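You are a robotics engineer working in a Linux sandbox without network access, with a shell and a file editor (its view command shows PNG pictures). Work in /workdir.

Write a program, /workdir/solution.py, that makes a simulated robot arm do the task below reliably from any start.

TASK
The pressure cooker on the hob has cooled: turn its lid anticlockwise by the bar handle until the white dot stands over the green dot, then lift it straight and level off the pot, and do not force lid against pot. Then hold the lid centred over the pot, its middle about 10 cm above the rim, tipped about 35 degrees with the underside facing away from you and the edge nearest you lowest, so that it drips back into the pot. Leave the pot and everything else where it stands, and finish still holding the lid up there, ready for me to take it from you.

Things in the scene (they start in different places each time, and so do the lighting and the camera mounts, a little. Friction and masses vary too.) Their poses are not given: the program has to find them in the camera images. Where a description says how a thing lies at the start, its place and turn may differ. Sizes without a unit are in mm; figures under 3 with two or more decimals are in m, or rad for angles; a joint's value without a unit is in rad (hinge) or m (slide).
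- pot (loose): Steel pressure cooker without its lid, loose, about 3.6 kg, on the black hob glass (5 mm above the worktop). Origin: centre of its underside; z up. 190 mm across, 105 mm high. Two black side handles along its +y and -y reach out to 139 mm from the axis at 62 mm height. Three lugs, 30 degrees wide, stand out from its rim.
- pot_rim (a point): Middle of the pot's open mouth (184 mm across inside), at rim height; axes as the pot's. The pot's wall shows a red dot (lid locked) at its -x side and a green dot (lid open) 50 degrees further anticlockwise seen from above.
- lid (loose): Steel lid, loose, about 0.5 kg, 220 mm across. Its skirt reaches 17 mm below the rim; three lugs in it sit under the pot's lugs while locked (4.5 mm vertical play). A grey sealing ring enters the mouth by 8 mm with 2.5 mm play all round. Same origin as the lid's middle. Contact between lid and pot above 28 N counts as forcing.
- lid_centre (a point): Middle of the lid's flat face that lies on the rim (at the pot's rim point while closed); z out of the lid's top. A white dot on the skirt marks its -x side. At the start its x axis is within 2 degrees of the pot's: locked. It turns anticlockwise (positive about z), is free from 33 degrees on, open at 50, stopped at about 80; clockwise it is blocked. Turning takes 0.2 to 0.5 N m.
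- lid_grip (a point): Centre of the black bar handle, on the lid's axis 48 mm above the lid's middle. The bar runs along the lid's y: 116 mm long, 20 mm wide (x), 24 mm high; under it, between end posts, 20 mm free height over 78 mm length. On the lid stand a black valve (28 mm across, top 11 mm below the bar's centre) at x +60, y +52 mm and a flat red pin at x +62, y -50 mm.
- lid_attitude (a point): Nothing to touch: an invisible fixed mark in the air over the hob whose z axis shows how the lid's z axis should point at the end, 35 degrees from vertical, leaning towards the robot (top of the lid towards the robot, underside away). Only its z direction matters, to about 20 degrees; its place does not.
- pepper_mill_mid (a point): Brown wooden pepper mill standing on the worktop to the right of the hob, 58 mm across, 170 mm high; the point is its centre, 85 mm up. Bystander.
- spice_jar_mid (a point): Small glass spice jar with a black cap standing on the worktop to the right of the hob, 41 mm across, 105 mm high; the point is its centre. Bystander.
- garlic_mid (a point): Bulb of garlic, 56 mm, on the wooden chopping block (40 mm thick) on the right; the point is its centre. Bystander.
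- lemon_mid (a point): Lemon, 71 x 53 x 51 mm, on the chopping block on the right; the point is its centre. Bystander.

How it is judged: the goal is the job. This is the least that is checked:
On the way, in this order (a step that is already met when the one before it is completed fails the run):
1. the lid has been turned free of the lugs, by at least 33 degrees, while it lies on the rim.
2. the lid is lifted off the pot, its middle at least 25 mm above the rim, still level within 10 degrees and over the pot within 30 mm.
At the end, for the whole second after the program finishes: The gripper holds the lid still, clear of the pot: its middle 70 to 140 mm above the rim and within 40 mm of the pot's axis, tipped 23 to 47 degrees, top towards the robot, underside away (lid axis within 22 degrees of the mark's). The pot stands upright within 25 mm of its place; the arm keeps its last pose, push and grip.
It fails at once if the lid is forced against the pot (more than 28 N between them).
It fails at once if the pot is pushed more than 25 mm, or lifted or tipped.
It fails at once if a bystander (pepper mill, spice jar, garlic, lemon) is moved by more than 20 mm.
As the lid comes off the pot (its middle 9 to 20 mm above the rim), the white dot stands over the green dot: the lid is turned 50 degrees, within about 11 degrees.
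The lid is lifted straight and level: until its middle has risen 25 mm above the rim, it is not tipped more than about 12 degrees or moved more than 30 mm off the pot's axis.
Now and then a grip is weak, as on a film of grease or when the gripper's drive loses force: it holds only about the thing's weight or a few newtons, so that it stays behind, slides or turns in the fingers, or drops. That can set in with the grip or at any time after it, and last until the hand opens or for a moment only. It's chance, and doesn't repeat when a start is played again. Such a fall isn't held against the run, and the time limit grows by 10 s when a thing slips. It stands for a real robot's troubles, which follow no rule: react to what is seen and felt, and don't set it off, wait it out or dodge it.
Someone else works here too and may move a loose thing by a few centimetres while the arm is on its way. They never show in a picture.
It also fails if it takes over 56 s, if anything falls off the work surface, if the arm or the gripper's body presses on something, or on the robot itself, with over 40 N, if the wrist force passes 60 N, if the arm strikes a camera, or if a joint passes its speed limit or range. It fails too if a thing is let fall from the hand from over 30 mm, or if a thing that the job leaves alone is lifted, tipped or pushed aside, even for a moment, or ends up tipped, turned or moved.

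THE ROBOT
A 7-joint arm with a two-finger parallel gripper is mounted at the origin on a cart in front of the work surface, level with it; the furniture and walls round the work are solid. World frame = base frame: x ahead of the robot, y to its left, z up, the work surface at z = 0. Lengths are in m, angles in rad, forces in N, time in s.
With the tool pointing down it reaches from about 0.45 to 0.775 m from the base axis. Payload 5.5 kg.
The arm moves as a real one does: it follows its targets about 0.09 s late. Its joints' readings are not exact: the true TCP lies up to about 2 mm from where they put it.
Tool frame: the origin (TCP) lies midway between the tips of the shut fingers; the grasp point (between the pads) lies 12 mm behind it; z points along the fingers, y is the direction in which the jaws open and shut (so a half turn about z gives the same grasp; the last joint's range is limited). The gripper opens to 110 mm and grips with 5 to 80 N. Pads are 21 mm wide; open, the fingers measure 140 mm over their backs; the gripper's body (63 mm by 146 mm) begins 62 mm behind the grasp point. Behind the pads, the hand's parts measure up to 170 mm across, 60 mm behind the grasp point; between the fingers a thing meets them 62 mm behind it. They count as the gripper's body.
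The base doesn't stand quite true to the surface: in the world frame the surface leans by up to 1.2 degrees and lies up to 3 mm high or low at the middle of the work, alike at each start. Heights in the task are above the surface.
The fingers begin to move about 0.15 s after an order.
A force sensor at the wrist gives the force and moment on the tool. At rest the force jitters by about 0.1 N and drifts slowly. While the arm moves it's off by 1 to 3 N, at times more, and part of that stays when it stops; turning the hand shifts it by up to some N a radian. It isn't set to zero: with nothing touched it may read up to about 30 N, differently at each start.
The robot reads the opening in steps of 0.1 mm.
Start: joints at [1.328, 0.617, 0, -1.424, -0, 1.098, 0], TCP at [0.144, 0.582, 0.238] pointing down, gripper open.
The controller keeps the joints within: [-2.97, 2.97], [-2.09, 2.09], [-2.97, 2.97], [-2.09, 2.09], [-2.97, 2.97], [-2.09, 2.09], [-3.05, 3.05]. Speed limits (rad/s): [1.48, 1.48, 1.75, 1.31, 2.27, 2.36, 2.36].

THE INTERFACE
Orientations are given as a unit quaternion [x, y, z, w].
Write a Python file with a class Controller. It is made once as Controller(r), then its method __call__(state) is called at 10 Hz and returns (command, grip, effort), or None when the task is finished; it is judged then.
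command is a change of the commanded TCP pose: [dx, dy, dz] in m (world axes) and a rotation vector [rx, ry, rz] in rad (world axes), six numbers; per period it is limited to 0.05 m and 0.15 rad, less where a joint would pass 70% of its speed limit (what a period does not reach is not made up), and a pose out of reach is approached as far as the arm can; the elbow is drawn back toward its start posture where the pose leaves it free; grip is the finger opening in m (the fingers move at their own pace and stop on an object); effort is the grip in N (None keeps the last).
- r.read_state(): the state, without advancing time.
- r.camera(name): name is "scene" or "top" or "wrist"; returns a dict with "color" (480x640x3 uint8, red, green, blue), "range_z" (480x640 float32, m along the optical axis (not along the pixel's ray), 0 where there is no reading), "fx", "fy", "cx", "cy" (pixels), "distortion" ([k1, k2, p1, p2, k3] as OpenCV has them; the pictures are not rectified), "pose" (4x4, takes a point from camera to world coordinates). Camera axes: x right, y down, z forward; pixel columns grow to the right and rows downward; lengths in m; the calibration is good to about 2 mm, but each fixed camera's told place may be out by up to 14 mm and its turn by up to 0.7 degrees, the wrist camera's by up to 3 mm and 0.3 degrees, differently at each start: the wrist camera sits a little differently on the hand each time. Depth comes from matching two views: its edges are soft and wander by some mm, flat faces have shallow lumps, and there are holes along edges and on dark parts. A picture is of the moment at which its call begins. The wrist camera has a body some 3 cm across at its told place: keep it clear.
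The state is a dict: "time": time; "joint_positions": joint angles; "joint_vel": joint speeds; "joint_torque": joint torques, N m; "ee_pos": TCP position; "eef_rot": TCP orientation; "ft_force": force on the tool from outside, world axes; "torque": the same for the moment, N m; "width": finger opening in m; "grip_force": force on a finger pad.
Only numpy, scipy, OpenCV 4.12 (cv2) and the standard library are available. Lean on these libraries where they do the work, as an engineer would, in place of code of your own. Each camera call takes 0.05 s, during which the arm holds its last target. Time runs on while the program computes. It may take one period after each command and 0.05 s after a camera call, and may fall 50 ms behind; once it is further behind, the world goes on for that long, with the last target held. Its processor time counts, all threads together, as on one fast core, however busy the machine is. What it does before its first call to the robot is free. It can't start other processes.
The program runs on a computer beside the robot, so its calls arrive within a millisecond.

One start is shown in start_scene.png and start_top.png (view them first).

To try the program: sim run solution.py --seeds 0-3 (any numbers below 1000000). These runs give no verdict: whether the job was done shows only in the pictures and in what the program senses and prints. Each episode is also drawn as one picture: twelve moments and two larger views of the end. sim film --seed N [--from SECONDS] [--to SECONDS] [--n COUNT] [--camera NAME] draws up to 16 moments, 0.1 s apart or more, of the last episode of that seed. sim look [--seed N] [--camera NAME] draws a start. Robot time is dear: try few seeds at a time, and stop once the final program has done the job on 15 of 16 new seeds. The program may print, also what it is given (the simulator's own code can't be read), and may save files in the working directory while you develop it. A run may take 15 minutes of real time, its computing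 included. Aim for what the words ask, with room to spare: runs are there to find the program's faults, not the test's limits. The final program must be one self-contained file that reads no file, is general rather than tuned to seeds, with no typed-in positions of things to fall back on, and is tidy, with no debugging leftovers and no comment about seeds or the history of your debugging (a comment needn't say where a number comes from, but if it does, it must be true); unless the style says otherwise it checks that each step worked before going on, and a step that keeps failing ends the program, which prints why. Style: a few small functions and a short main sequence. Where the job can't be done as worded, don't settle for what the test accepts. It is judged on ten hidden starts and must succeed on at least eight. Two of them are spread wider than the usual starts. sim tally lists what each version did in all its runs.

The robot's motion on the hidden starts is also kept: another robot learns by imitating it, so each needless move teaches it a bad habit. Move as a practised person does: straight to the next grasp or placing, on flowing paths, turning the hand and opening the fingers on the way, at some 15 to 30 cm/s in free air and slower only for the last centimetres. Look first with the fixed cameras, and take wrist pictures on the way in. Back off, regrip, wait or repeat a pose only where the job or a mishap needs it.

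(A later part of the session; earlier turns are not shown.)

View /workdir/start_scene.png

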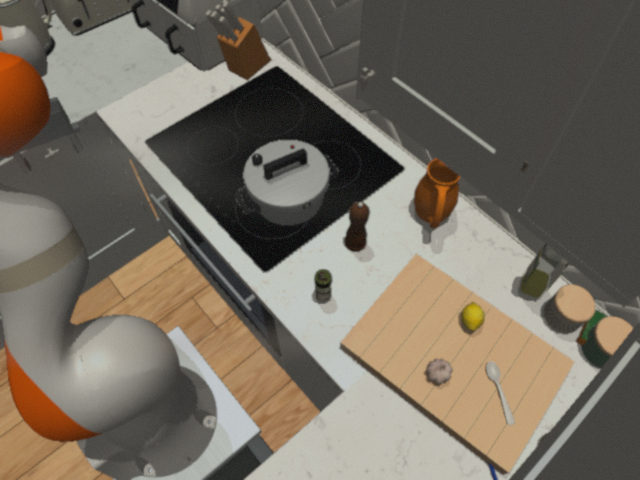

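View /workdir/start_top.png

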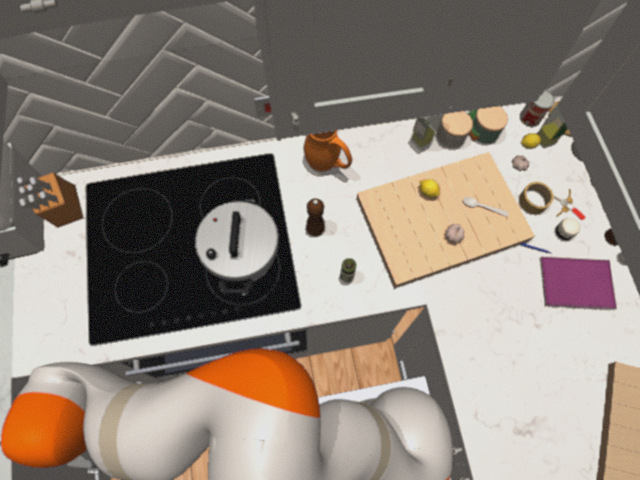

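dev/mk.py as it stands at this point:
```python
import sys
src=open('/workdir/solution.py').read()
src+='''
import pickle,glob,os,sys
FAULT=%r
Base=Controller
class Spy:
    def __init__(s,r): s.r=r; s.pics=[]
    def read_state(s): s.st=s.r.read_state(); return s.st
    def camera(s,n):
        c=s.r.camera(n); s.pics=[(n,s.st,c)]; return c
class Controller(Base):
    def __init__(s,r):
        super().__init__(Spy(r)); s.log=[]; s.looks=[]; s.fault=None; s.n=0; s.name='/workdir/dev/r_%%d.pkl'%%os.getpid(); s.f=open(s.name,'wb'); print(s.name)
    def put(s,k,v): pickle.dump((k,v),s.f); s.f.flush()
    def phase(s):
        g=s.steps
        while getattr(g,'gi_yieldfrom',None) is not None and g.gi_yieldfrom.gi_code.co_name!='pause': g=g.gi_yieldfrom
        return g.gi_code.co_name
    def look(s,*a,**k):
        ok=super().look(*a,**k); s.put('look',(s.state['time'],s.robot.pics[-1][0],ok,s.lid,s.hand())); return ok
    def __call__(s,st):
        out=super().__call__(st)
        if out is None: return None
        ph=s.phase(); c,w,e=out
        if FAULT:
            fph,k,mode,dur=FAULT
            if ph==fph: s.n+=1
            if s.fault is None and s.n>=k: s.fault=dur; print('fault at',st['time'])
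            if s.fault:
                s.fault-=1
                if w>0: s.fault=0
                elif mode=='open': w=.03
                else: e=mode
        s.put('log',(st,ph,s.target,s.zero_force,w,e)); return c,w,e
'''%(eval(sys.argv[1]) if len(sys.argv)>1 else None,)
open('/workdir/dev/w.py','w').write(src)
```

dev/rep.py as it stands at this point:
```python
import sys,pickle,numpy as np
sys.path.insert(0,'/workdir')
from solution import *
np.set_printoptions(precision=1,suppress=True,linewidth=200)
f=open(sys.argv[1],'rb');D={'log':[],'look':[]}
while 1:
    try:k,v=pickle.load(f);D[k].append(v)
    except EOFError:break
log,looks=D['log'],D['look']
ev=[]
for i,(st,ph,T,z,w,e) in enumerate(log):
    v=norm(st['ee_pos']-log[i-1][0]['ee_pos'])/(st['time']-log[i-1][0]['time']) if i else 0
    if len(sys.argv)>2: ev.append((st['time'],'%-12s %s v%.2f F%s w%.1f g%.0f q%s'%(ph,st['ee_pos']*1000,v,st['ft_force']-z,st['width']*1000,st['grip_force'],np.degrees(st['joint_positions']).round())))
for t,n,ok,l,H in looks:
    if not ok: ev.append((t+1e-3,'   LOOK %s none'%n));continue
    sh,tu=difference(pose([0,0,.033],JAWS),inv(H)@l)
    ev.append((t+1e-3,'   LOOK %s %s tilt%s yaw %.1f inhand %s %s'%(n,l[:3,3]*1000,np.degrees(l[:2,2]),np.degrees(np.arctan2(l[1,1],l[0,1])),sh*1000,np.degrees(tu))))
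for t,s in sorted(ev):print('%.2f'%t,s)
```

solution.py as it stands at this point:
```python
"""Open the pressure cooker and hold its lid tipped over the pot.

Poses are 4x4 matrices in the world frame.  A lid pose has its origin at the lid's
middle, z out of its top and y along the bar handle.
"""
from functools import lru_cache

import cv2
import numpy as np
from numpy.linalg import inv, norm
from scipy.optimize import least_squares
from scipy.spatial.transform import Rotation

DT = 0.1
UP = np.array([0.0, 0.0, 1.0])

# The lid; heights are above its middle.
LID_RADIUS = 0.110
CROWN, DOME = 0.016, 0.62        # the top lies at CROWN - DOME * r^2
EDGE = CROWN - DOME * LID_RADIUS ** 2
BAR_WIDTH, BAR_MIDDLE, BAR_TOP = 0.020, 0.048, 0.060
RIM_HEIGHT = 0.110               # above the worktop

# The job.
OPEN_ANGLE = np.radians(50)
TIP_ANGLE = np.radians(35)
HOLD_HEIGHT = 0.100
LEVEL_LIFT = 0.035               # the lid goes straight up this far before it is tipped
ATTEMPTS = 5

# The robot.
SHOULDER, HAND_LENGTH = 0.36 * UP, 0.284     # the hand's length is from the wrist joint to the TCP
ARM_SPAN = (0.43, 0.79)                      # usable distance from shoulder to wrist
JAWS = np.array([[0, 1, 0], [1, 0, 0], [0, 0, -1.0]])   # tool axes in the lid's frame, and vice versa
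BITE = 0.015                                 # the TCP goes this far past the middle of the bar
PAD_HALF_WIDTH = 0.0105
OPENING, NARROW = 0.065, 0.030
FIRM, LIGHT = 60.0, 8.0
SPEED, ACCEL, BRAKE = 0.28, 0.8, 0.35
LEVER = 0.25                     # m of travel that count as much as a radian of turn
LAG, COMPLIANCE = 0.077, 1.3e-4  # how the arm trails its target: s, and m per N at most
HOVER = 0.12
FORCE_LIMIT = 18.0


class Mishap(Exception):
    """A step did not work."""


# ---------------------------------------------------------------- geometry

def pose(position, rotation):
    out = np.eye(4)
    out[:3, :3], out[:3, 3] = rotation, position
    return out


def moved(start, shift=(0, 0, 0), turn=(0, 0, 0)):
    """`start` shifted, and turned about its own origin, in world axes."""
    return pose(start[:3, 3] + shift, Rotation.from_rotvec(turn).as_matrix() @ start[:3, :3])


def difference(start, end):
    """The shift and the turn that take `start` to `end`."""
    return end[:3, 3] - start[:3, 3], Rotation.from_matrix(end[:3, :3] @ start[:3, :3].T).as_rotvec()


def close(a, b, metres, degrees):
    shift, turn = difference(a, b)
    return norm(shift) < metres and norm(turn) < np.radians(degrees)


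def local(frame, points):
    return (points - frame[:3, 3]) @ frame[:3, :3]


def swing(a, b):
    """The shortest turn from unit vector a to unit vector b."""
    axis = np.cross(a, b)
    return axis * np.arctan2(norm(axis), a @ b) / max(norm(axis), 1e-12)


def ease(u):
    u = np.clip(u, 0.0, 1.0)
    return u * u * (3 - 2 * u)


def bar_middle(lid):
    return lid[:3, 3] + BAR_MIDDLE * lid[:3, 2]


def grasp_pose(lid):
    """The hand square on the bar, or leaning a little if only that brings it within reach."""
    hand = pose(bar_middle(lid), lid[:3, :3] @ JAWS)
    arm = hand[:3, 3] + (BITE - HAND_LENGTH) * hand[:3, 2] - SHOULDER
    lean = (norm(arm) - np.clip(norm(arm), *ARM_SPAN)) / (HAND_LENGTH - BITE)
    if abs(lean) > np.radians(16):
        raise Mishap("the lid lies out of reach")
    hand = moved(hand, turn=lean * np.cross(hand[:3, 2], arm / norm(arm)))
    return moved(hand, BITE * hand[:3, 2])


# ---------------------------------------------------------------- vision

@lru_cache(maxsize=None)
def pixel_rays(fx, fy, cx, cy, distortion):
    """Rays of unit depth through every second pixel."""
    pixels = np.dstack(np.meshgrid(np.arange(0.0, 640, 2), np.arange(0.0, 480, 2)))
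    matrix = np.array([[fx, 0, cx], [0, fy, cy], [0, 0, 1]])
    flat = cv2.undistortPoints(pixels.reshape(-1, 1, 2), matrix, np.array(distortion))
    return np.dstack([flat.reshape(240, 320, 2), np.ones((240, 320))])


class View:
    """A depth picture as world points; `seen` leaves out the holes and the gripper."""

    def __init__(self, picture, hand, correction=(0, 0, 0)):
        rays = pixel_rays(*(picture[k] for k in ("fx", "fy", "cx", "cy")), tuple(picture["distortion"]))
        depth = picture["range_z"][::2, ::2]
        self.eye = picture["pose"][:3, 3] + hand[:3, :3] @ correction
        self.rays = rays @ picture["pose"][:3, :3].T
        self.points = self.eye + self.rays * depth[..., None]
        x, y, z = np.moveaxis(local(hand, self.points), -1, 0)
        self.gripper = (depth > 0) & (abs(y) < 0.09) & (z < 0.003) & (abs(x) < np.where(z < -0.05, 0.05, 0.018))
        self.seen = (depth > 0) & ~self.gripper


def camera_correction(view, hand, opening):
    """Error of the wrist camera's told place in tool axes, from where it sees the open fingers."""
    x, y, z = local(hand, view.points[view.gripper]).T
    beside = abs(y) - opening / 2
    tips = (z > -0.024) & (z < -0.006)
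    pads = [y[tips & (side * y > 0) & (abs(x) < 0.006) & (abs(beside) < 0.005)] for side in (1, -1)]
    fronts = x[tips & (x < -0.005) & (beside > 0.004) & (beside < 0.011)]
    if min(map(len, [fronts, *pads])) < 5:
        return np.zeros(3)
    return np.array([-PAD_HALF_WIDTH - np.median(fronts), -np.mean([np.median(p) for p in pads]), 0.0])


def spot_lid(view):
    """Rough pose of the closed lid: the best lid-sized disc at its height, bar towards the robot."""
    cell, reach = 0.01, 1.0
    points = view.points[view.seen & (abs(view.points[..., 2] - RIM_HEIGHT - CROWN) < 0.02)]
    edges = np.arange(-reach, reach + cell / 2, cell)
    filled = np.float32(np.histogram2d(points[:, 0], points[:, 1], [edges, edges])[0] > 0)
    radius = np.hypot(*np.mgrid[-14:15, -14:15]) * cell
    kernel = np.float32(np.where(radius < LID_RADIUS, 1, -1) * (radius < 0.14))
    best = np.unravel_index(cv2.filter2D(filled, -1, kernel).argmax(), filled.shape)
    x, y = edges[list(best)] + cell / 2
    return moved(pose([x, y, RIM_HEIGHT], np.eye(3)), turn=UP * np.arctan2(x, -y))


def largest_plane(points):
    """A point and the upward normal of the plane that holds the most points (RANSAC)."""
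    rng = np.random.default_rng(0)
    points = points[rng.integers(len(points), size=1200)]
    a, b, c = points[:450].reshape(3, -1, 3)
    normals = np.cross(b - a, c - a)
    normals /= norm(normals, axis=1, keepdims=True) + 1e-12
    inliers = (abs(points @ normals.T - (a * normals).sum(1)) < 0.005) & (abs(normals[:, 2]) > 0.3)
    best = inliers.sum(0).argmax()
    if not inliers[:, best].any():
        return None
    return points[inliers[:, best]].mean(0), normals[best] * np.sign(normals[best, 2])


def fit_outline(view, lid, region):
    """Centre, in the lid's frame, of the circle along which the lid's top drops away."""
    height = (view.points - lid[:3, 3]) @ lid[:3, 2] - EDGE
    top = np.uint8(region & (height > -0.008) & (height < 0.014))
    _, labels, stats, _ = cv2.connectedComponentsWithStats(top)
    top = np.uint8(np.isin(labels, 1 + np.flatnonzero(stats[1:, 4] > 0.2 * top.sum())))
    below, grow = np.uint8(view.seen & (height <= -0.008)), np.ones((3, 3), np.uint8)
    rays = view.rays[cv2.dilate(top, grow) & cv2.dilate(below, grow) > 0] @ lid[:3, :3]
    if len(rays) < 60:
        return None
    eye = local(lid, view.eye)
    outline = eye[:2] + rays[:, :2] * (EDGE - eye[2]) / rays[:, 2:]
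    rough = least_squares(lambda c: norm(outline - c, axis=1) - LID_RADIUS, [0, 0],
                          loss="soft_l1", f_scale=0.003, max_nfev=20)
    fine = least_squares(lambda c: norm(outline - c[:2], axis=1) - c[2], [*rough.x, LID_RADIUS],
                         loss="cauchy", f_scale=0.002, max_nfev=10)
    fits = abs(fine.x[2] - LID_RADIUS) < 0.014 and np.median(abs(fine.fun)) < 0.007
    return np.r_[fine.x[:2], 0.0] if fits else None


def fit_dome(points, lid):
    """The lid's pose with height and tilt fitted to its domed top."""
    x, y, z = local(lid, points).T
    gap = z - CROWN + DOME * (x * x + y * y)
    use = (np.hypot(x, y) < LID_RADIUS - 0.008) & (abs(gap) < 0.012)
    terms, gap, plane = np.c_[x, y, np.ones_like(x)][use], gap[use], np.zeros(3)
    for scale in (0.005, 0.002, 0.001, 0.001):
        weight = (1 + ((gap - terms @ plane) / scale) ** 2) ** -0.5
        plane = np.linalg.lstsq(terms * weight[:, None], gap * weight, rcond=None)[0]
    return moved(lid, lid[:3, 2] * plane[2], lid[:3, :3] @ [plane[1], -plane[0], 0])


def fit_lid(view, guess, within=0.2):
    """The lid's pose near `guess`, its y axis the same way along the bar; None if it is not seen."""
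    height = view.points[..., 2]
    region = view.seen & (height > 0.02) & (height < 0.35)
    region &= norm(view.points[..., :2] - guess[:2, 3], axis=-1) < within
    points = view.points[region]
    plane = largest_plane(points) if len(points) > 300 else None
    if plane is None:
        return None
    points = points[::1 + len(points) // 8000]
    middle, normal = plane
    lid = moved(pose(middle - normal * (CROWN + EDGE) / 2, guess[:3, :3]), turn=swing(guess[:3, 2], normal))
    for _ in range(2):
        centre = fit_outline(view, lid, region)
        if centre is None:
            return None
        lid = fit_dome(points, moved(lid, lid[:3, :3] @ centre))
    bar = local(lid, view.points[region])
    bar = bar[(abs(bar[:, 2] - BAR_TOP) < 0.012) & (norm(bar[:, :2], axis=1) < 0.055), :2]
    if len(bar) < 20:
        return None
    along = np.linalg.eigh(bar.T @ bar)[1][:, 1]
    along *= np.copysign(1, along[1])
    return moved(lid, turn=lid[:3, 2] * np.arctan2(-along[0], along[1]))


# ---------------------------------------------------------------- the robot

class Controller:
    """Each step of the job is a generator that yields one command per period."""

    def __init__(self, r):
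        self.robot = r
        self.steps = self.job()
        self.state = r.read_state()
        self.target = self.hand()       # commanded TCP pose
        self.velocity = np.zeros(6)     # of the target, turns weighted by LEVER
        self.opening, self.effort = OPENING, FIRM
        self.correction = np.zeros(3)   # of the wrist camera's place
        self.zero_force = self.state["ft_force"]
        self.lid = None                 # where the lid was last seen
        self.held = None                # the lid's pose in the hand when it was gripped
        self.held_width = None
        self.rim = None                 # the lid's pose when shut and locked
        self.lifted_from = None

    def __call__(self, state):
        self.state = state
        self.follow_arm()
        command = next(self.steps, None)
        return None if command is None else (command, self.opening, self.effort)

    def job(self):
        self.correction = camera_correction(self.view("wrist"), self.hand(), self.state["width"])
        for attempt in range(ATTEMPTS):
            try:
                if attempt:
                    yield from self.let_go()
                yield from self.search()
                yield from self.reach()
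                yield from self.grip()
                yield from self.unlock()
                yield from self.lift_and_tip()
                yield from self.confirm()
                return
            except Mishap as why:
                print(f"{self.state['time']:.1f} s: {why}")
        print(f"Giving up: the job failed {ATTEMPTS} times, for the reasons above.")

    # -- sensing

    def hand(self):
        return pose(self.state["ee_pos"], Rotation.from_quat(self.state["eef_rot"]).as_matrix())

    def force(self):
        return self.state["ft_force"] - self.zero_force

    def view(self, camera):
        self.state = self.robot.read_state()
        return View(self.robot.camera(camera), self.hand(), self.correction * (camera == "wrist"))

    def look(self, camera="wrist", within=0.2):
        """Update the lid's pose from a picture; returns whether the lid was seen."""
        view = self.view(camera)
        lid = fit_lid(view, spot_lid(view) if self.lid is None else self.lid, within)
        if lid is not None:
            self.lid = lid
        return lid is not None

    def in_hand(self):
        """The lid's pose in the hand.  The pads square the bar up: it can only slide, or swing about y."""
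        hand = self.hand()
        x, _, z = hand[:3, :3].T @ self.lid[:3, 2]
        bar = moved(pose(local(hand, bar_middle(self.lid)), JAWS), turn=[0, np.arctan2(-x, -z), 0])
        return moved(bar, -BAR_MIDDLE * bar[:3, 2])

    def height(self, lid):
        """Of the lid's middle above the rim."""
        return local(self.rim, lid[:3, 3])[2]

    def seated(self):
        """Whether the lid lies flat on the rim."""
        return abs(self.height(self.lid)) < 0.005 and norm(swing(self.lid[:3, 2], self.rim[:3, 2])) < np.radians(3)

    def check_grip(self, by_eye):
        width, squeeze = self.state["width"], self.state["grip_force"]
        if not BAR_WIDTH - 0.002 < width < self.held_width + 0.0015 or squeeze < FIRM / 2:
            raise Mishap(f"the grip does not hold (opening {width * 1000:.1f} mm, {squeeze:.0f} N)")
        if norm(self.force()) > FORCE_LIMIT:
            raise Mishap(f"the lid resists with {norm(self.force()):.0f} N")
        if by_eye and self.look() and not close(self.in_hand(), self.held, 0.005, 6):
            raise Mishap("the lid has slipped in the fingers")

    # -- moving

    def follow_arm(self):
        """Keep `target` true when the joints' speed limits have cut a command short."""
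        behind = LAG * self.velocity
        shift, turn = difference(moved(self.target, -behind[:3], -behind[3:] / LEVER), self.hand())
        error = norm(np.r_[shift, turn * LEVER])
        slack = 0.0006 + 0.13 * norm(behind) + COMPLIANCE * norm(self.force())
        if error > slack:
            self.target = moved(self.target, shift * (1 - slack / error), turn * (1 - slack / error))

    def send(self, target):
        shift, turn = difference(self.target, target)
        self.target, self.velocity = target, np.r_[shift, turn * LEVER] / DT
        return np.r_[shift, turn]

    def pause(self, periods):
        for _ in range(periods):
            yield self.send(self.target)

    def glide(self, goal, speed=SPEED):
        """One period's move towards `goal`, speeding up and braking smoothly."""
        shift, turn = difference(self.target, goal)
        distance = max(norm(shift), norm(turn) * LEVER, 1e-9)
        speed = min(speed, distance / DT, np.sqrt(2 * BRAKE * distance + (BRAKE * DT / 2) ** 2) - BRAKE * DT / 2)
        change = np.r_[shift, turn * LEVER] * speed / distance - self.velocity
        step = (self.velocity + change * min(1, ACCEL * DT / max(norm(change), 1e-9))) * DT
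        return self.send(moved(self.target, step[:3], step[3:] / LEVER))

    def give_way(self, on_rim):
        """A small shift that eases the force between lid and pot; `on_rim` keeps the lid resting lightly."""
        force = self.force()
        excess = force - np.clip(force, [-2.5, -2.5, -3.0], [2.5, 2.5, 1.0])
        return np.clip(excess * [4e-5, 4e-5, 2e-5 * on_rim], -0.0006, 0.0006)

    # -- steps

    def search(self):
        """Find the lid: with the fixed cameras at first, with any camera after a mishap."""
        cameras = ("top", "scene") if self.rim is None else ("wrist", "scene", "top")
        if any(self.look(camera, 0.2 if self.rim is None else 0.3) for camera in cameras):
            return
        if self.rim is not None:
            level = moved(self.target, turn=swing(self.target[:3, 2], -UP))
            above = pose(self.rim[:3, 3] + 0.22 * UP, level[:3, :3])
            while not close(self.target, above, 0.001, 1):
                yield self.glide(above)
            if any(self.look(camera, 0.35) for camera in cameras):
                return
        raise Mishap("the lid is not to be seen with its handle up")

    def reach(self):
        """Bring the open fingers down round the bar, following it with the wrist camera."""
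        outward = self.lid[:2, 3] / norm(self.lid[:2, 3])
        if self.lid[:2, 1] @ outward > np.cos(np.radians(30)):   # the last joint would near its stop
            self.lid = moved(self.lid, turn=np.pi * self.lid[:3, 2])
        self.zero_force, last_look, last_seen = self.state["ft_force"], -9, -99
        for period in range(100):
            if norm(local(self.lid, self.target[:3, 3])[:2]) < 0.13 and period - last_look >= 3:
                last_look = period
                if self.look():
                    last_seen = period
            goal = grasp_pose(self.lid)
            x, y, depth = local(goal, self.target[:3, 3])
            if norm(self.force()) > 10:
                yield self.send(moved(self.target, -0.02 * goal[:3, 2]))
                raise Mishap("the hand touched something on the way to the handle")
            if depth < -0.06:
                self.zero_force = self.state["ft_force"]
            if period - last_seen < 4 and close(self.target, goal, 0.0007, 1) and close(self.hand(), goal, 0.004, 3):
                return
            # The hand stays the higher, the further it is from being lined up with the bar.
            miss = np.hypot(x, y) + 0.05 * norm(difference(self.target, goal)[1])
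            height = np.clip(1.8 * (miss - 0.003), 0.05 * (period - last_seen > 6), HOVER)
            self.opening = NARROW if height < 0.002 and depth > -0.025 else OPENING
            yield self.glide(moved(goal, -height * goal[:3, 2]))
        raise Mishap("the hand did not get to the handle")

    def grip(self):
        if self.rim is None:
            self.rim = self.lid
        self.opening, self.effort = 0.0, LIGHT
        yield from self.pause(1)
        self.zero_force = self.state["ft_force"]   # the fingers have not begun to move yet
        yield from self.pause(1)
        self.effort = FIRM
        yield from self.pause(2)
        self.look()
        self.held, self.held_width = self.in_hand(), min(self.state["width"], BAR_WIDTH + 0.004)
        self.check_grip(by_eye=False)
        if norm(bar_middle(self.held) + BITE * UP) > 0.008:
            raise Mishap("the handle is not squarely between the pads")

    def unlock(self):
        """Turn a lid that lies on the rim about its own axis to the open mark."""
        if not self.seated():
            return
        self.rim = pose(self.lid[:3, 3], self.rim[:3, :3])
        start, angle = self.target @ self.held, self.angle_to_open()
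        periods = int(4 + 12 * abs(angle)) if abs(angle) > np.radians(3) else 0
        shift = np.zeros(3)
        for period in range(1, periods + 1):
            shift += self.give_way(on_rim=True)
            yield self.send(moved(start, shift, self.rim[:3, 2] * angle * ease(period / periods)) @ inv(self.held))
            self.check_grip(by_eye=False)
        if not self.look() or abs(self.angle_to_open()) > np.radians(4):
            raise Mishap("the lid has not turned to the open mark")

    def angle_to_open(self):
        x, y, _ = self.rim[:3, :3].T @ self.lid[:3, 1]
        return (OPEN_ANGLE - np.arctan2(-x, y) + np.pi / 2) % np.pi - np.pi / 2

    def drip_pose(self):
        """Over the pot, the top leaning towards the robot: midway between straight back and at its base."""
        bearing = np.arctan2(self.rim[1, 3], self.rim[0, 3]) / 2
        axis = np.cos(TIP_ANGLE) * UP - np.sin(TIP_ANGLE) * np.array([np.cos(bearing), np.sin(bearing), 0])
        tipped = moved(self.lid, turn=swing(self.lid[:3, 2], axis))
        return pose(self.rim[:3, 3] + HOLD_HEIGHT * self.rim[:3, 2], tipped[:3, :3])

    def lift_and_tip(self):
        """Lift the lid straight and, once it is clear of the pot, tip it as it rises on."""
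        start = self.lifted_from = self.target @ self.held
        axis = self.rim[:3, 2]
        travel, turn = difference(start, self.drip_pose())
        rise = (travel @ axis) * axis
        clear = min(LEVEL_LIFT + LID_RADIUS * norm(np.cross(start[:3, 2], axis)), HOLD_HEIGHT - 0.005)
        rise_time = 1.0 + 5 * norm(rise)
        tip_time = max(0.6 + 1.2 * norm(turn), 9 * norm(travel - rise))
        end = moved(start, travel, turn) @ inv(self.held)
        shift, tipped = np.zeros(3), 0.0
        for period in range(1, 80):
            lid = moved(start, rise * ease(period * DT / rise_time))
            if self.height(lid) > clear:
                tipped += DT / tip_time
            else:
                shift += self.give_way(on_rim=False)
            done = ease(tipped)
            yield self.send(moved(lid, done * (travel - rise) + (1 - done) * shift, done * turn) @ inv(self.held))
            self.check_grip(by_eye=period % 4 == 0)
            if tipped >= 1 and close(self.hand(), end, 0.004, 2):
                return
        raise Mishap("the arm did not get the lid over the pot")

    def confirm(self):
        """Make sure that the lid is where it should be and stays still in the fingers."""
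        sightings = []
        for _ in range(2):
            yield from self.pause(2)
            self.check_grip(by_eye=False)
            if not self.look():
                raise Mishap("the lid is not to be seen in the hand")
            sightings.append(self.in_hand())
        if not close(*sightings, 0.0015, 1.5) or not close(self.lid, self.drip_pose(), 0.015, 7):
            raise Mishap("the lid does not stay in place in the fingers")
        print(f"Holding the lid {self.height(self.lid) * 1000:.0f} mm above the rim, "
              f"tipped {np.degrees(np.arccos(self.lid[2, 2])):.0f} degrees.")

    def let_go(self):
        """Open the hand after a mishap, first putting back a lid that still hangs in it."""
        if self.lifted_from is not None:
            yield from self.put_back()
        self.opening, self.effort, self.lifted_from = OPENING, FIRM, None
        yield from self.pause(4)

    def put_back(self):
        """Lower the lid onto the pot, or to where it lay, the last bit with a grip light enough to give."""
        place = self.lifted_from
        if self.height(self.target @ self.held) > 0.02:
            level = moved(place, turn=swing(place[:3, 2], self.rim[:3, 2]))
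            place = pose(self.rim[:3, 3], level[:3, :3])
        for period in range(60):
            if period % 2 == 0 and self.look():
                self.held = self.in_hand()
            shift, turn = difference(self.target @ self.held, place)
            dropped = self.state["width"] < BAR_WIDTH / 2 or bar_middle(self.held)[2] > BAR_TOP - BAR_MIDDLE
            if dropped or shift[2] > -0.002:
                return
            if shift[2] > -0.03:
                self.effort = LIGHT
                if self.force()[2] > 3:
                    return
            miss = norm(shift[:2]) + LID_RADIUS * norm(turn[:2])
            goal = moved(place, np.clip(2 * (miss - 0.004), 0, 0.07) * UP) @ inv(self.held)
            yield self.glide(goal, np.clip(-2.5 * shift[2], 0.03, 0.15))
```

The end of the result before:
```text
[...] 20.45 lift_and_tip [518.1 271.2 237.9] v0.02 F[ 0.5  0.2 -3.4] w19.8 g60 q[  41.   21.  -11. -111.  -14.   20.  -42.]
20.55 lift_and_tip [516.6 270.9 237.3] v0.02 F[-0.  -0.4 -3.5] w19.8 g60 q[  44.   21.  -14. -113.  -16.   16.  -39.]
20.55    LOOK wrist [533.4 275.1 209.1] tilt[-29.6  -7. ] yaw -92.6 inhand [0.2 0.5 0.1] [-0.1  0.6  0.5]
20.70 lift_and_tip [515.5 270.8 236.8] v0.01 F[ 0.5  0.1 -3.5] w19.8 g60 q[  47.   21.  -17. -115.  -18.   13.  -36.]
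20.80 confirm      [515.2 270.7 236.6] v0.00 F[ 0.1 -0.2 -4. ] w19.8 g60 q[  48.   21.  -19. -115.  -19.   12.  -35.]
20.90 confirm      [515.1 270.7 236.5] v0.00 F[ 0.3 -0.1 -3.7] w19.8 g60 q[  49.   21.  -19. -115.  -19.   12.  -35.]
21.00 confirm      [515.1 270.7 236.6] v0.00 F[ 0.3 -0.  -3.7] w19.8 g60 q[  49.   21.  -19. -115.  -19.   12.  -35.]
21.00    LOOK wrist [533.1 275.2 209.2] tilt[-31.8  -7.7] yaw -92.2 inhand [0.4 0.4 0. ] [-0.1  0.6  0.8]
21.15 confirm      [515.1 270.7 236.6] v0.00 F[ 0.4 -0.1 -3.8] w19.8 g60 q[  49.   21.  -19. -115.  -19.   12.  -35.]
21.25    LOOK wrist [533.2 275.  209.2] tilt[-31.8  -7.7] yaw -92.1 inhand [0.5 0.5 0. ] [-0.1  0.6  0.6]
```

```bash
cd /workdir; python3 - <<'E'
s=open('/workdir/solution.py').read()
def rep(a,b):
    global s
    assert s.count(a)==1,a
    s=s.replace(a,b)
a=s.index('        """The lid\'s pose in the hand.  The pads');b=s.index("    def height")
s=s[:a]+"        return inv(self.hand()) @ self.lid\n\n"+s[b:]
rep("tool axes in the lid's frame, and vice versa","tool axes in the lid's frame")
rep("FIRM, LIGHT = 60.0, 8.0","FIRM, LIGHT = 60.0, 6.0")
rep("ATTEMPTS = 5","ATTEMPTS = 6")
rep("""def grasp_pose(lid):""",'''def shoulder_to_wrist(hand):
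    return hand[:3, 3] - HAND_LENGTH * hand[:3, 2] - SHOULDER


def grasp_pose(lid):''')
rep("arm = hand[:3, 3] + (BITE - HAND_LENGTH) * hand[:3, 2] - SHOULDER","arm = shoulder_to_wrist(hand) + BITE * hand[:3, 2]")
a=s.index("    def drip_pose");b=s.index("    def lift_and_tip")
s=s[:a]+s[b:]
rep("""# ---------------------------------------------------------------- vision""",'''def drip_pose(lid, rim, held):
    """The lid over the pot, its top leaning midway between straight back and at the robot's base.

    Over a near pot the elbow would fold to its stop, so the pose is eased as little as will do.
    """
    outward = rim[:3, 3] * [1, 1, 0] / norm(rim[:2, 3])
    for eased in np.linspace(0, 1, 11):
        bearing = (1 - eased) * np.arctan2(outward[1], outward[0]) / 2
        tip = TIP_ANGLE - eased * np.radians(5)
        axis = np.cos(tip) * UP - np.sin(tip) * np.array([np.cos(bearing), np.sin(bearing), 0])
        middle = rim[:3, 3] + HOLD_HEIGHT * rim[:3, 2] + eased * 0.015 * (outward + UP / 2)
        goal = moved(pose(middle, lid[:3, :3]), turn=swing(lid[:3, 2], axis))
        if norm(shoulder_to_wrist(goal @ inv(held))) > ARM_SPAN[0]:
            break
    return goal


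# ---------------------------------------------------------------- vision''')
rep("difference(start, self.drip_pose())","difference(start, drip_pose(start, self.rim, self.held))")
rep("""        if not close(*sightings, 0.0015, 1.5) or not close(self.lid, self.drip_pose(), 0.015, 7):
""","""        if not close(*sightings, 0.002, 2.5) or not close(self.lid, drip_pose(self.lid, self.rim, self.held), 0.012, 6):
""")
rep("""        yield from self.pause(2)
        self.look()
""","""        yield from self.pause(2)
        if self.state["width"] > BAR_WIDTH + 0.002:
            yield from self.pause(2)
        self.look()
""")
rep("self.opening, self.effort, self.lifted_from = OPENING, FIRM, None","self.opening, self.lifted_from = OPENING, None")
rep("""            level = moved(place, turn=swing(place[:3, 2], self.rim[:3, 2]))
            place = pose(self.rim[:3, 3], level[:3, :3])
""","""            level = moved(self.lid, turn=swing(self.lid[:3, 2], self.rim[:3, 2]))
            place = moved(pose(self.rim[:3, 3], level[:3, :3]), turn=self.rim[:3, 2] * self.angle_to_open(level))
""")
rep("""    def angle_to_open(self):
        x, y, _ = self.rim[:3, :3].T @ self.lid[:3, 1]
        return (OPEN_ANGLE - np.arctan2(-x, y) + np.pi / 2) % np.pi - np.pi / 2

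""","")
rep("""    def check_grip(""","""    def angle_to_open(self, lid):
        \"\"\"The turn that lines the bar up with where it stands when the white dot is over the green.\"\"\"
        x, y, _ = self.rim[:3, :3].T @ lid[:3, 1]
        return (OPEN_ANGLE - np.arctan2(-x, y) + np.pi / 2) % np.pi - np.pi / 2

    def check_grip(""")
s=s.replace("self.angle_to_open()","self.angle_to_open(self.lid)")
rep("np.clip(-2.5 * shift[2], 0.03, 0.15)","np.clip(-3 * (shift[2] + 0.018), 0.025, 0.15)")
open('/workdir/solution.py','w').write(s)
E
python3 dev/mk.py "('lift_and_tip',15,5,4)"; sim run dev/w.py --seeds 10-11; python3 dev/mk.py "('unlock',3,5,999)"; sim run dev/w.py --seeds 12-12;  python3 dev/mk.py "('lift_and_tip',1,'open',999)"; sim run dev/w.py --seeds 13-13
python3 dev/mk.py; cat >> dev/w.py <<'E'
_d=drip_pose
def drip_pose(lid,rim,held):
    r=rim.copy(); r[:2,3]*=.535/norm(r[:2,3]); return _d(lid,r,held)
HOLD_HEIGHT=.10
E
sim run dev/w.py --seeds 8-8
```

```text
seed 10: ran (15.1 s)
  peaks (forces smoothed over 0.04 s; joint_speed as a share of its limit): {'wrist_N': 7.8, 'joint_speed': 0.48}
  printed:
    /workdir/dev/r_1745.pkl
    fault at 6.6
    6.7 s: the grip does not hold (opening 20.0 mm, 5 N)
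    Holding the lid 99 mm above the rim, tipped 35 degrees.
seed 11: ran (14.7 s)
  peaks (forces smoothed over 0.04 s; joint_speed as a share of its limit): {'wrist_N': 7.09, 'joint_speed': 0.43}
  printed:
    /workdir/dev/r_1746.pkl
    fault at 6.5
    6.6 s: the grip does not hold (opening 20.0 mm, 5 N)
    Holding the lid 101 mm above the rim, tipped 34 degrees.
seed 10 drawn, picture: /workdir/pics/film_25_10.png
seed 11 drawn, picture: /workdir/pics/film_25_11.png
2 run
seed 12: ran (10.1 s)
  peaks (forces smoothed over 0.04 s; joint_speed as a share of its limit): {'wrist_N': 5.53, 'joint_speed': 0.49}
  printed:
    /workdir/dev/r_1784.pkl
    fault at 3.8
    3.9 s: the grip does not hold (opening 20.0 mm, 5 N)
    Holding the lid 100 mm above the rim, tipped 35 degrees.
seed 12 drawn, picture: /workdir/pics/film_26_12.png
1 run
seed 13: ran (10.75 s)
  peaks (forces smoothed over 0.04 s; joint_speed as a share of its limit): {'wrist_N': 5.57, 'joint_speed': 0.56}
  printed:
    /workdir/dev/r_1804.pkl
    fault at 5.2
    5.5 s: the grip does not hold (opening 25.7 mm, 0 N)
    Holding the lid 100 mm above the rim, tipped 35 degrees.
seed 13 drawn, picture: /workdir/pics/film_27_13.png
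1 run
seed 8: ran (8.75 s)
  peaks (forces smoothed over 0.04 s; joint_speed as a share of its limit): {'wrist_N': 6.18, 'joint_speed': 0.47}
  printed:
    /workdir/dev/r_1825.pkl
    Holding the lid 106 mm above the rim, tipped 30 degrees.
seed 8 drawn, picture: /workdir/pics/film_28_8.png
1 run
```

```bash
cd /workdir; python3 dev/rep.py dev/r_1745.pkl v | awk '$1>6.5&&$1<11.8' | cut -c1-150; echo; python3 dev/rep.py dev/r_1804.pkl v | awk '$1>4.9&&$1<7.6' | cut -c1-130; echo; python3 dev/rep.py dev/r_1825.pkl v | tail -12
```

```text
6.60 lift_and_tip [532.2 253.2 232.6] v0.04 F[ 1.1 -1.1 -4.6] w19.8 g60 q[  29.   24.   -0. -105.  -13.   30. -104.]
6.70 put_back     [530.3 252.7 234.7] v0.03 F[ 1.9 -1.6 -4.7] w20.0 g5 q[  32.   23.   -3. -108.  -16.   25. -101.]
6.70    LOOK wrist [541.1 259.2 201. ] tilt[-20.5  -8.6] yaw -38.3 inhand [-6.1  0.6  2.5] [-0.2 -5.9  0.1]
6.85 put_back     [528.5 252.6 235.1] v0.01 F[ 1.6 -0.8 -4.7] w20.0 g5 q[  34.   22.   -6. -111.  -19.   21.  -97.]
6.95 put_back     [528.1 252.4 234.4] v0.01 F[ 0.6 -1.2 -5.3] w20.0 g5 q[  36.   22.   -7. -111.  -20.   19.  -96.]
6.95    LOOK wrist [541.  259.4 201.4] tilt[-23.9  -9.3] yaw -39.4 inhand [-6.2  0.6  2.5] [-0.3 -6.   0.7]
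7.10 put_back     [528.8 252.3 232.6] v0.01 F[ 0.3 -1.5 -5.7] w20.0 g5 q[  36.   22.   -7. -111.  -20.   20.  -96.]
7.20 put_back     [530.6 252.2 230.5] v0.03 F[ 0.8 -1.5 -5.8] w19.8 g60 q[  34.   23.   -5. -108.  -18.   24.  -98.]
7.20    LOOK wrist [541.8 258.4 196.8] tilt[-21.4  -7.9] yaw -38.8 inhand [-6.2  0.5  2.5] [-0.2 -6.   0.5]
7.35 put_back     [532.9 252.4 227.8] v0.02 F[-0.3 -1.7 -5. ] w19.8 g60 q[  32.   24.   -3. -105.  -16.   29. -101.]
7.45 put_back     [535.1 252.6 225.4] v0.03 F[ 1.  -0.5 -5.3] w19.8 g60 q[  30.   26.   -1. -102.  -14.   33. -103.]
7.45    LOOK wrist [542.6 257.1 190.4] tilt[-15.6  -5.4] yaw -38.1 inhand [-6.2  0.6  2.5] [-0.2 -6.   0.6]
7.60 put_back     [537.4 252.8 221.6] v0.03 F[-0.2 -1.5 -4. ] w19.8 g60 q[  29.   28.   -0.  -99.  -12.   38. -106.]
7.70 put_back     [539.5 253.1 214.8] v0.07 F[ 1.2 -1.4 -3.5] w19.8 g60 q[  29.   30.    0.  -96.  -11.   42. -107.]
7.70    LOOK wrist [543.4 256.  179.1] tilt[-9.4 -2.9] yaw -37.5 inhand [-6.   0.5  2.5] [-0.2 -6.   0.5]
7.85 put_back     [541.7 253.3 203. ] v0.08 F[ 0.3 -1.5 -2.5] w19.8 g60 q[  28.   33.    0.  -93.  -10.   46. -108.]
7.95 put_back     [543.  253.4 191.2] v0.12 F[ 1.1 -1.6 -5.3] w19.8 g60 q[  28.   35.    1.  -91.   -9.   48. -109.]
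7.95    LOOK wrist [543.6 255.2 155.2] tilt[-4.2 -0.7] yaw -37.0 inhand [-6.1  0.4  2.5] [-0.2 -5.9 -0.1]
8.10 put_back     [543.8 253.5 181.3] v0.07 F[ 0.6 -0.7 -3.7] w19.8 g60 q[  28.   37.    1.  -90.   -9.   49. -109.]
8.20 put_back     [544.2 253.5 175.4] v0.06 F[ 0.6 -0.8 -5. ] w19.8 g60 q[  28.   37.    0.  -89.   -9.   49. -109.]
8.20    LOOK wrist [543.5 254.5 139.4] tilt[-2.3  0.1] yaw -37.1 inhand [-6.   0.5  2.5] [-0.2 -5.9 -0. ]
8.35 put_back     [544.5 253.5 170.6] v0.03 F[ 0.7 -1.4 -4.1] w20.0 g6 q[  28.   38.    0.  -89.   -9.   49. -109.]
8.45 put_back     [544.7 253.5 167.6] v0.03 F[ 0.9 -1.2 -5.1] w20.0 g6 q[  28.   38.    0.  -88.   -8.   50. -109.]
8.45    LOOK wrist [543.5 254.6 131.5] tilt[-1.6  0.3] yaw -37.8 inhand [-6.3  0.4  2.6] [-0.2 -5.9  0.5]
8.60 put_back     [544.8 253.5 164.9] v0.02 F[ 0.6 -1.2 -3.9] w20.0 g6 q[  28.   39.    0.  -88.   -8.   50. -110.]
8.70 put_back     [545.  253.5 162.6] v0.02 F[ 0.5 -1.2 -4.7] w20.0 g6 q[  28.   39.   -0.  -88.   -8.   50. -110.]
8.70    LOOK wrist [543.5 254.5 126.5] tilt[-1.1  0.5] yaw -37.8 inhand [-6.2  0.4  2.6] [-0.2 -5.9  0.4]
8.85 put_back     [545.1 253.5 159.9] v0.02 F[ 0.4 -1.1 -4.6] w20.0 g6 q[  28.   39.   -0.  -88.   -8.   50. -110.]
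8.95 put_back     [545.2 253.5 157.6] v0.02 F[ 0.5 -1.3 -4.9] w20.0 g6 q[  28.   40.   -0.  -88.   -8.   50. -110.]
8.95    LOOK wrist [543.5 254.4 121.5] tilt[-0.7  0.6] yaw -37.4 inhand [-6.2  0.4  2.6] [-0.2 -5.9  0.1]
9.10 put_back     [545.4 253.5 155. ] v0.02 F[ 0.8 -1.5 -4.4] w20.0 g6 q[  28.   40.   -0.  -88.   -8.   50. -110.]
9.20 put_back     [545.5 253.5 152.6] v0.02 F[ 0.8 -1.2 -5.1] w20.0 g6 q[  28.   40.   -1.  -87.   -8.   50. -110.]
9.20    LOOK wrist [543.7 254.2 116.6] tilt[-0.3  0.8] yaw -38.0 inhand [-6.   0.4  2.6] [-0.2 -5.9  0.7]
9.35 put_back     [545.7 253.5 150. ] v0.02 F[ 0.9 -1.4 -4.8] w20.0 g6 q[  28.   41.   -1.  -87.   -8.   50. -110.]
9.45 put_back     [545.7 253.5 147.6] v0.02 F[ 0.8 -1.3 -5. ] w20.0 g6 q[  28.   41.   -1.  -87.   -7.   50. -110.]
9.45    LOOK wrist [543.5 254.2 111.6] tilt[0. 1.] yaw -37.5 inhand [-6.3  0.5  2.6] [-0.2 -5.9  0.3]
9.60 let_go       [545.9 253.5 145. ] v0.02 F[ 0.7 -1.1 -4.5] w20.0 g6 q[  28.   41.   -1.  -87.   -7.   50. -110.]
9.70 let_go       [546.  253.5 143.4] v0.02 F[ 0.7 -1.2 -5.2] w20.0 g6 q[  28.   42.   -1.  -87.   -7.   50. -110.]
9.80 let_go       [546.2 253.6 143.3] v0.00 F[ 0.7 -1.3  0.7] w29.1 g0 q[  28.   42.   -1.  -87.   -7.   50. -111.]
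9.90 let_go       [546.2 253.6 143.4] v0.00 F[ 0.7 -1.1  0.6] w58.4 g0 q[  28.   42.   -1.  -87.   -7.   50. -111.]
10.00 reach        [546.2 253.6 143.4] v0.00 F[0. 0. 0.] w64.2 g0 q[  29.   42.   -1.  -87.   -7.   50. -111.]
10.00    LOOK wrist [543.6 254.1 106.6] tilt[0.2 1.1] yaw -37.6 inhand [-6.4  0.6  3.3] [-0.1 -5.7  0.4]
10.05    LOOK wrist [543.7 254.3 106.6] tilt[0.2 1.1] yaw -37.3 inhand [-6.4  0.4  3.4] [-0.1 -5.8  0. ]
10.20 reach        [545.8 253.9 143.8] v0.00 F[-0.5  0.5 -0.5] w65.0 g0 q[  28.   42.   -1.  -87.   -6.   50. -111.]
10.30 reach        [545.2 254.3 144.6] v0.01 F[0.  0.1 0.4] w65.0 g0 q[  27.   42.    0.  -86.   -5.   51. -113.]
10.40 reach        [544.6 254.6 143.3] v0.01 F[ 0.9 -0.2  0.3] w65.0 g0 q[  26.   42.    1.  -85.   -4.   52. -114.]
10.40    LOOK wrist [543.6 254.1 106.5] tilt[0.2 1.1] yaw -37.5 inhand [-1.9  0.4  3.8] [-0.  -1.6  0.1]
10.55 grip         [544.  254.7 140.4] v0.02 F[ 0.2 -0.1 -0.3] w40.7 g0 q[  25.   43.    2.  -85.   -3.   53. -115.]
10.65 grip         [543.8 254.6 139.6] v0.01 F[0. 0. 0.] w31.3 g0 q[  25.   43.    2.  -85.   -3.   53. -115.]
10.75 grip         [543.7 254.7 139.5] v0.00 F[-0.   0.1  0.4] w21.0 g0 q[  25.   43.    2.  -85.   -2.   53. -115.]
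10.85 grip         [543.7 254.7 139.5] v0.00 F[-0.1  0.2  0. ] w19.7 g60 q[  25.   43.    1.  -85.   -2.   53. -115.]
10.95 lift_and_tip [543.7 254.7 139.5] v0.00 F[-0.1  0.3 -0. ] w19.7 g60 q[  25.   43.    1.  -85.   -2.   53. -116.]
10.95    LOOK wrist [543.7 253.9 106.4] tilt[0.2 1.1] yaw -37.3 inhand [0.1 0.1 0.1] [ 0.  -0.  -0.1]
11.00    LOOK wrist [543.6 254.  106.4] tilt[0.2 1.1] yaw -37.5 inhand [0.1 0.1 0.1] [ 0.  -0.1  0.1]
11.15 lift_and_tip [543.6 254.7 139.8] v0.00 F[-0.1 -0.  -5.2] w19.7 g60 q[  25.   43.    1.  -85.   -2.   53. -116.]
11.25 lift_and_tip [543.5 254.6 141.5] v0.02 F[-0.2  0.2 -5.7] w19.7 g60 q[  25.   43.    1.  -85.   -2.   53. -116.]
11.35 lift_and_tip [543.6 254.7 145.5] v0.04 F[-0.1  0.1 -5.3] w19.7 g60 q[  25.   43.    1.  -84.   -2.   54. -116.]
11.45 lift_and_tip [543.6 254.8 151.4] v0.06 F[ 0.   0.2 -5.9] w19.7 g60 q[  25.   42.    1.  -84.   -2.   54. -116.]
11.45    LOOK wrist [543.4 254.  118.3] tilt[0.3 1.1] yaw -37.9 inhand [0.1 0.2 0.1] [-0.1 -0.1  0.5]
11.60 lift_and_tip [543.7 255.  159.2] v0.05 F[-0.1 -0.  -6.4] w19.7 g60 q[  25.   41.    1.  -84.   -2.   55. -116.]
11.70 lift_and_tip [543.8 255.2 167.3] v0.08 F[-0.2 -0.1 -5.6] w19.7 g60 q[  25.   41.    1.  -84.   -2.   56. -116.]

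5.00 unlock       [614.3 308.4 141.1] v0.00 F[-2.3 -0.3 -1.8] w19.8 g60 q[ 26.  53.   2. -64.  -2.  63.   6.]
5.10 unlock       [614.3 308.4 141.2] v0.00 F[-2.  -0.8 -1.9] w19.8 g60 q[ 26.  53.   2. -64.  -3.  63.   3.]
5.20 lift_and_tip [614.3 308.4 141.2] v0.00 F[-2.  -0.2 -1.7] w19.8 g60 q[ 26.  53.   2. -64.  -3.  63.   2.]
5.20    LOOK wrist [614.  307.9 108.1] tilt[0.4 0.9] yaw -153.3 inhand [0. 0. 0.] [ 0.1 -0.1  0.1]
5.35 lift_and_tip [614.2 308.5 141.5] v0.00 F[-2.2 -0.1 -4. ] w19.8 g60 q[ 26.  53.   2. -64.  -3.  63.   1.]
5.45 put_back     [614.3 308.5 143.4] v0.02 F[-2.3  0.3 -0. ] w25.7 g0 q[ 26.  53.   2. -64.  -3.  63.   1.]
5.45    LOOK wrist [613.7 308.1 108.1] tilt[0.3 1. ] yaw -152.5 inhand [0.2 0.3 2.3] [ 0.1 -0.1  0. ]
5.60 let_go       [614.6 308.5 145.4] v0.01 F[-1.9  0.   1. ] w29.8 g0 q[ 26.  53.   2. -64.  -3.  64.   1.]
5.70 let_go       [614.5 308.4 143.8] v0.02 F[-1.8 -0.  -0.2] w29.9 g0 q[ 26.  53.   2. -64.  -3.  64.   0.]
5.80 let_go       [614.5 308.4 143.6] v0.00 F[-1.8  0.   0.4] w39.1 g0 q[ 26.  53.   2. -64.  -2.  64.   0.]
5.90 let_go       [614.5 308.4 143.6] v0.00 F[-1.9  0.   0.4] w61.3 g0 q[ 26.  53.   2. -64.  -2.  64.   0.]
6.00 reach        [614.5 308.4 143.6] v0.00 F[0. 0. 0.] w64.5 g0 q[ 26.  53.   2. -64.  -2.  64.   0.]
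6.00    LOOK wrist [613.6 308.1 108.1] tilt[0.4 1. ] yaw -152.6 inhand [0.4 0.4 2.5] [ 0.2 -0.1  0.3]
6.05    LOOK wrist [613.8 308.3 108.1] tilt[0.4 1. ] yaw -152.8 inhand [0.1 0.6 2.5] [ 0.3 -0.1  0.5]
6.20 grip         [614.4 308.5 142.9] v0.00 F[0.1 0.1 0.8] w65.0 g0 q[ 26.  53.   2. -64.  -2.  63.   1.]
6.30 grip         [613.9 308.9 141.3] v0.02 F[0. 0. 0.] w55.9 g0 q[ 26.  53.   2. -64.  -2.  63.   1.]
6.40 grip         [613.9 308.9 141.1] v0.00 F[ 0.3 -0.3  0.5] w24.6 g0 q[ 26.  53.   1. -64.  -2.  63.   1.]
6.50 grip         [614.  308.9 141.1] v0.00 F[ 0.2 -0.2  0.2] w19.8 g60 q[ 26.  53.   1. -64.  -2.  63.   1.]
6.60 lift_and_tip [614.  308.9 141.1] v0.00 F[ 0.3 -0.3  0.2] w19.8 g60 q[ 26.  53.   1. -64.  -2.  63.   1.]
6.60    LOOK wrist [613.5 308.3 108.1] tilt[0.3 1. ] yaw -152.6 inhand [0.2 0.1 0. ] [-0.  -0.  -0.3]
6.65    LOOK wrist [613.5 308.3 108. ] tilt[0.3 1. ] yaw -152.4 inhand [0.3 0.1 0. ] [-0.  -0.1 -0.4]
6.80 lift_and_tip [613.9 308.9 141.3] v0.00 F[ 0.2 -0.4 -4.1] w19.8 g60 q[ 26.  53.   1. -64.  -2.  63.   1.]
6.90 lift_and_tip [613.8 308.9 143.1] v0.02 F[-0.3 -0.4 -4.4] w19.8 g60 q[ 26.  53.   1. -64.  -2.  63.   1.]
7.00 lift_and_tip [613.8 308.9 147.1] v0.04 F[ 0.4 -0.9 -4.4] w19.8 g60 q[ 26.  53.   1. -64.  -2.  64.   1.]
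7.10 lift_and_tip [613.9 309.  153. ] v0.06 F[ 0.1 -0.5 -4.8] w19.8 g60 q[ 26.  53.   1. -64.  -2.  64.   1.]
7.10    LOOK wrist [613.5 308.5 119.9] tilt[0.3 1. ] yaw -152.6 inhand [0.1 0.1 0. ] [-0.  -0.1 -0.3]
7.25 lift_and_tip [614.  309.1 160.8] v0.05 F[-0.6 -0.4 -5.1] w19.8 g60 q[ 27.  52.   1. -64.  -2.  65.   1.]
7.35 lift_and_tip [614.  309.3 168.9] v0.08 F[ 0.1 -1.  -3.9] w19.8 g60 q[ 27.  52.   1. -63.  -2.  66.   1.]
7.45 lift_and_tip [614.1 309.4 178.3] v0.09 F[ 0.3 -0.4 -3.7] w19.8 g60 q[ 27.  51.   1. -63.  -2.  67.   1.]
7.55 lift_and_tip [613.8 309.5 188. ] v0.10 F[ 0.8 -0.3 -3.5] w19.8 g60 q[ 27.  50.   1. -64.  -2.  66.   1.]
7.55    LOOK wrist [613.9 308.9 155. ] tilt[-0.7  0.7] yaw -152.5 inhand [ 0.3 -0.   0. ] [-0.  -0.1 -0.3]

6.40 lift_and_tip [482.  272.1 234.9] v0.07 F[ 4.8 -0.3 -5. ] w19.8 g60 q[  36.   22.   -2. -106.  -17.   38.  -86.]
6.50 lift_and_tip [477.1 270.1 239.6] v0.07 F[ 2.9 -0.9 -3.9] w19.8 g60 q[  39.   20.   -4. -109.  -21.   34.  -82.]
6.60 lift_and_tip [472.3 268.4 242.7] v0.06 F[ 2.6 -0.5 -3.8] w19.8 g60 q[  42.   19.   -6. -111.  -25.   31.  -77.]
6.70 lift_and_tip [468.5 267.1 243.8] v0.04 F[ 2.3 -0.4 -4.4] w19.8 g60 q[  45.   18.   -9. -114.  -29.   29.  -72.]
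6.70    LOOK wrist [483.6 267.4 214.4] tilt[-26.7  -0.5] yaw -50.8 inhand [-0.2  0.2 -0. ] [ 0.  -0.1  0.2]
6.85 lift_and_tip [465.5 266.2 243.6] v0.02 F[ 2.6 -0.3 -4.1] w19.8 g60 q[  48.   17.  -11. -115.  -33.   27.  -67.]
6.95 confirm      [464.4 265.8 243.3] v0.01 F[ 2.  -0.4 -4.4] w19.8 g60 q[  49.   17.  -12. -116.  -34.   26.  -66.]
7.05 confirm      [464.2 265.7 243.3] v0.00 F[ 2.4 -0.1 -4.4] w19.8 g60 q[  49.   17.  -12. -116.  -35.   26.  -65.]
7.15 confirm      [464.2 265.7 243.3] v0.00 F[ 2.4 -0.2 -4.3] w19.8 g60 q[  50.   17.  -12. -116.  -35.   26.  -65.]
7.15    LOOK wrist [480.6 266.2 214.7] tilt[-29.   -0.8] yaw -51.4 inhand [-0.3  0.2 -0. ] [ 0.  -0.1  0.2]
7.30 confirm      [464.2 265.7 243.3] v0.00 F[ 2.5 -0.2 -4.4] w19.8 g60 q[  50.   17.  -12. -116.  -35.   26.  -65.]
7.40    LOOK wrist [480.6 266.1 214.7] tilt[-29.   -0.8] yaw -51.3 inhand [-0.3  0.3  0. ] [ 0.  -0.1  0.1]
```

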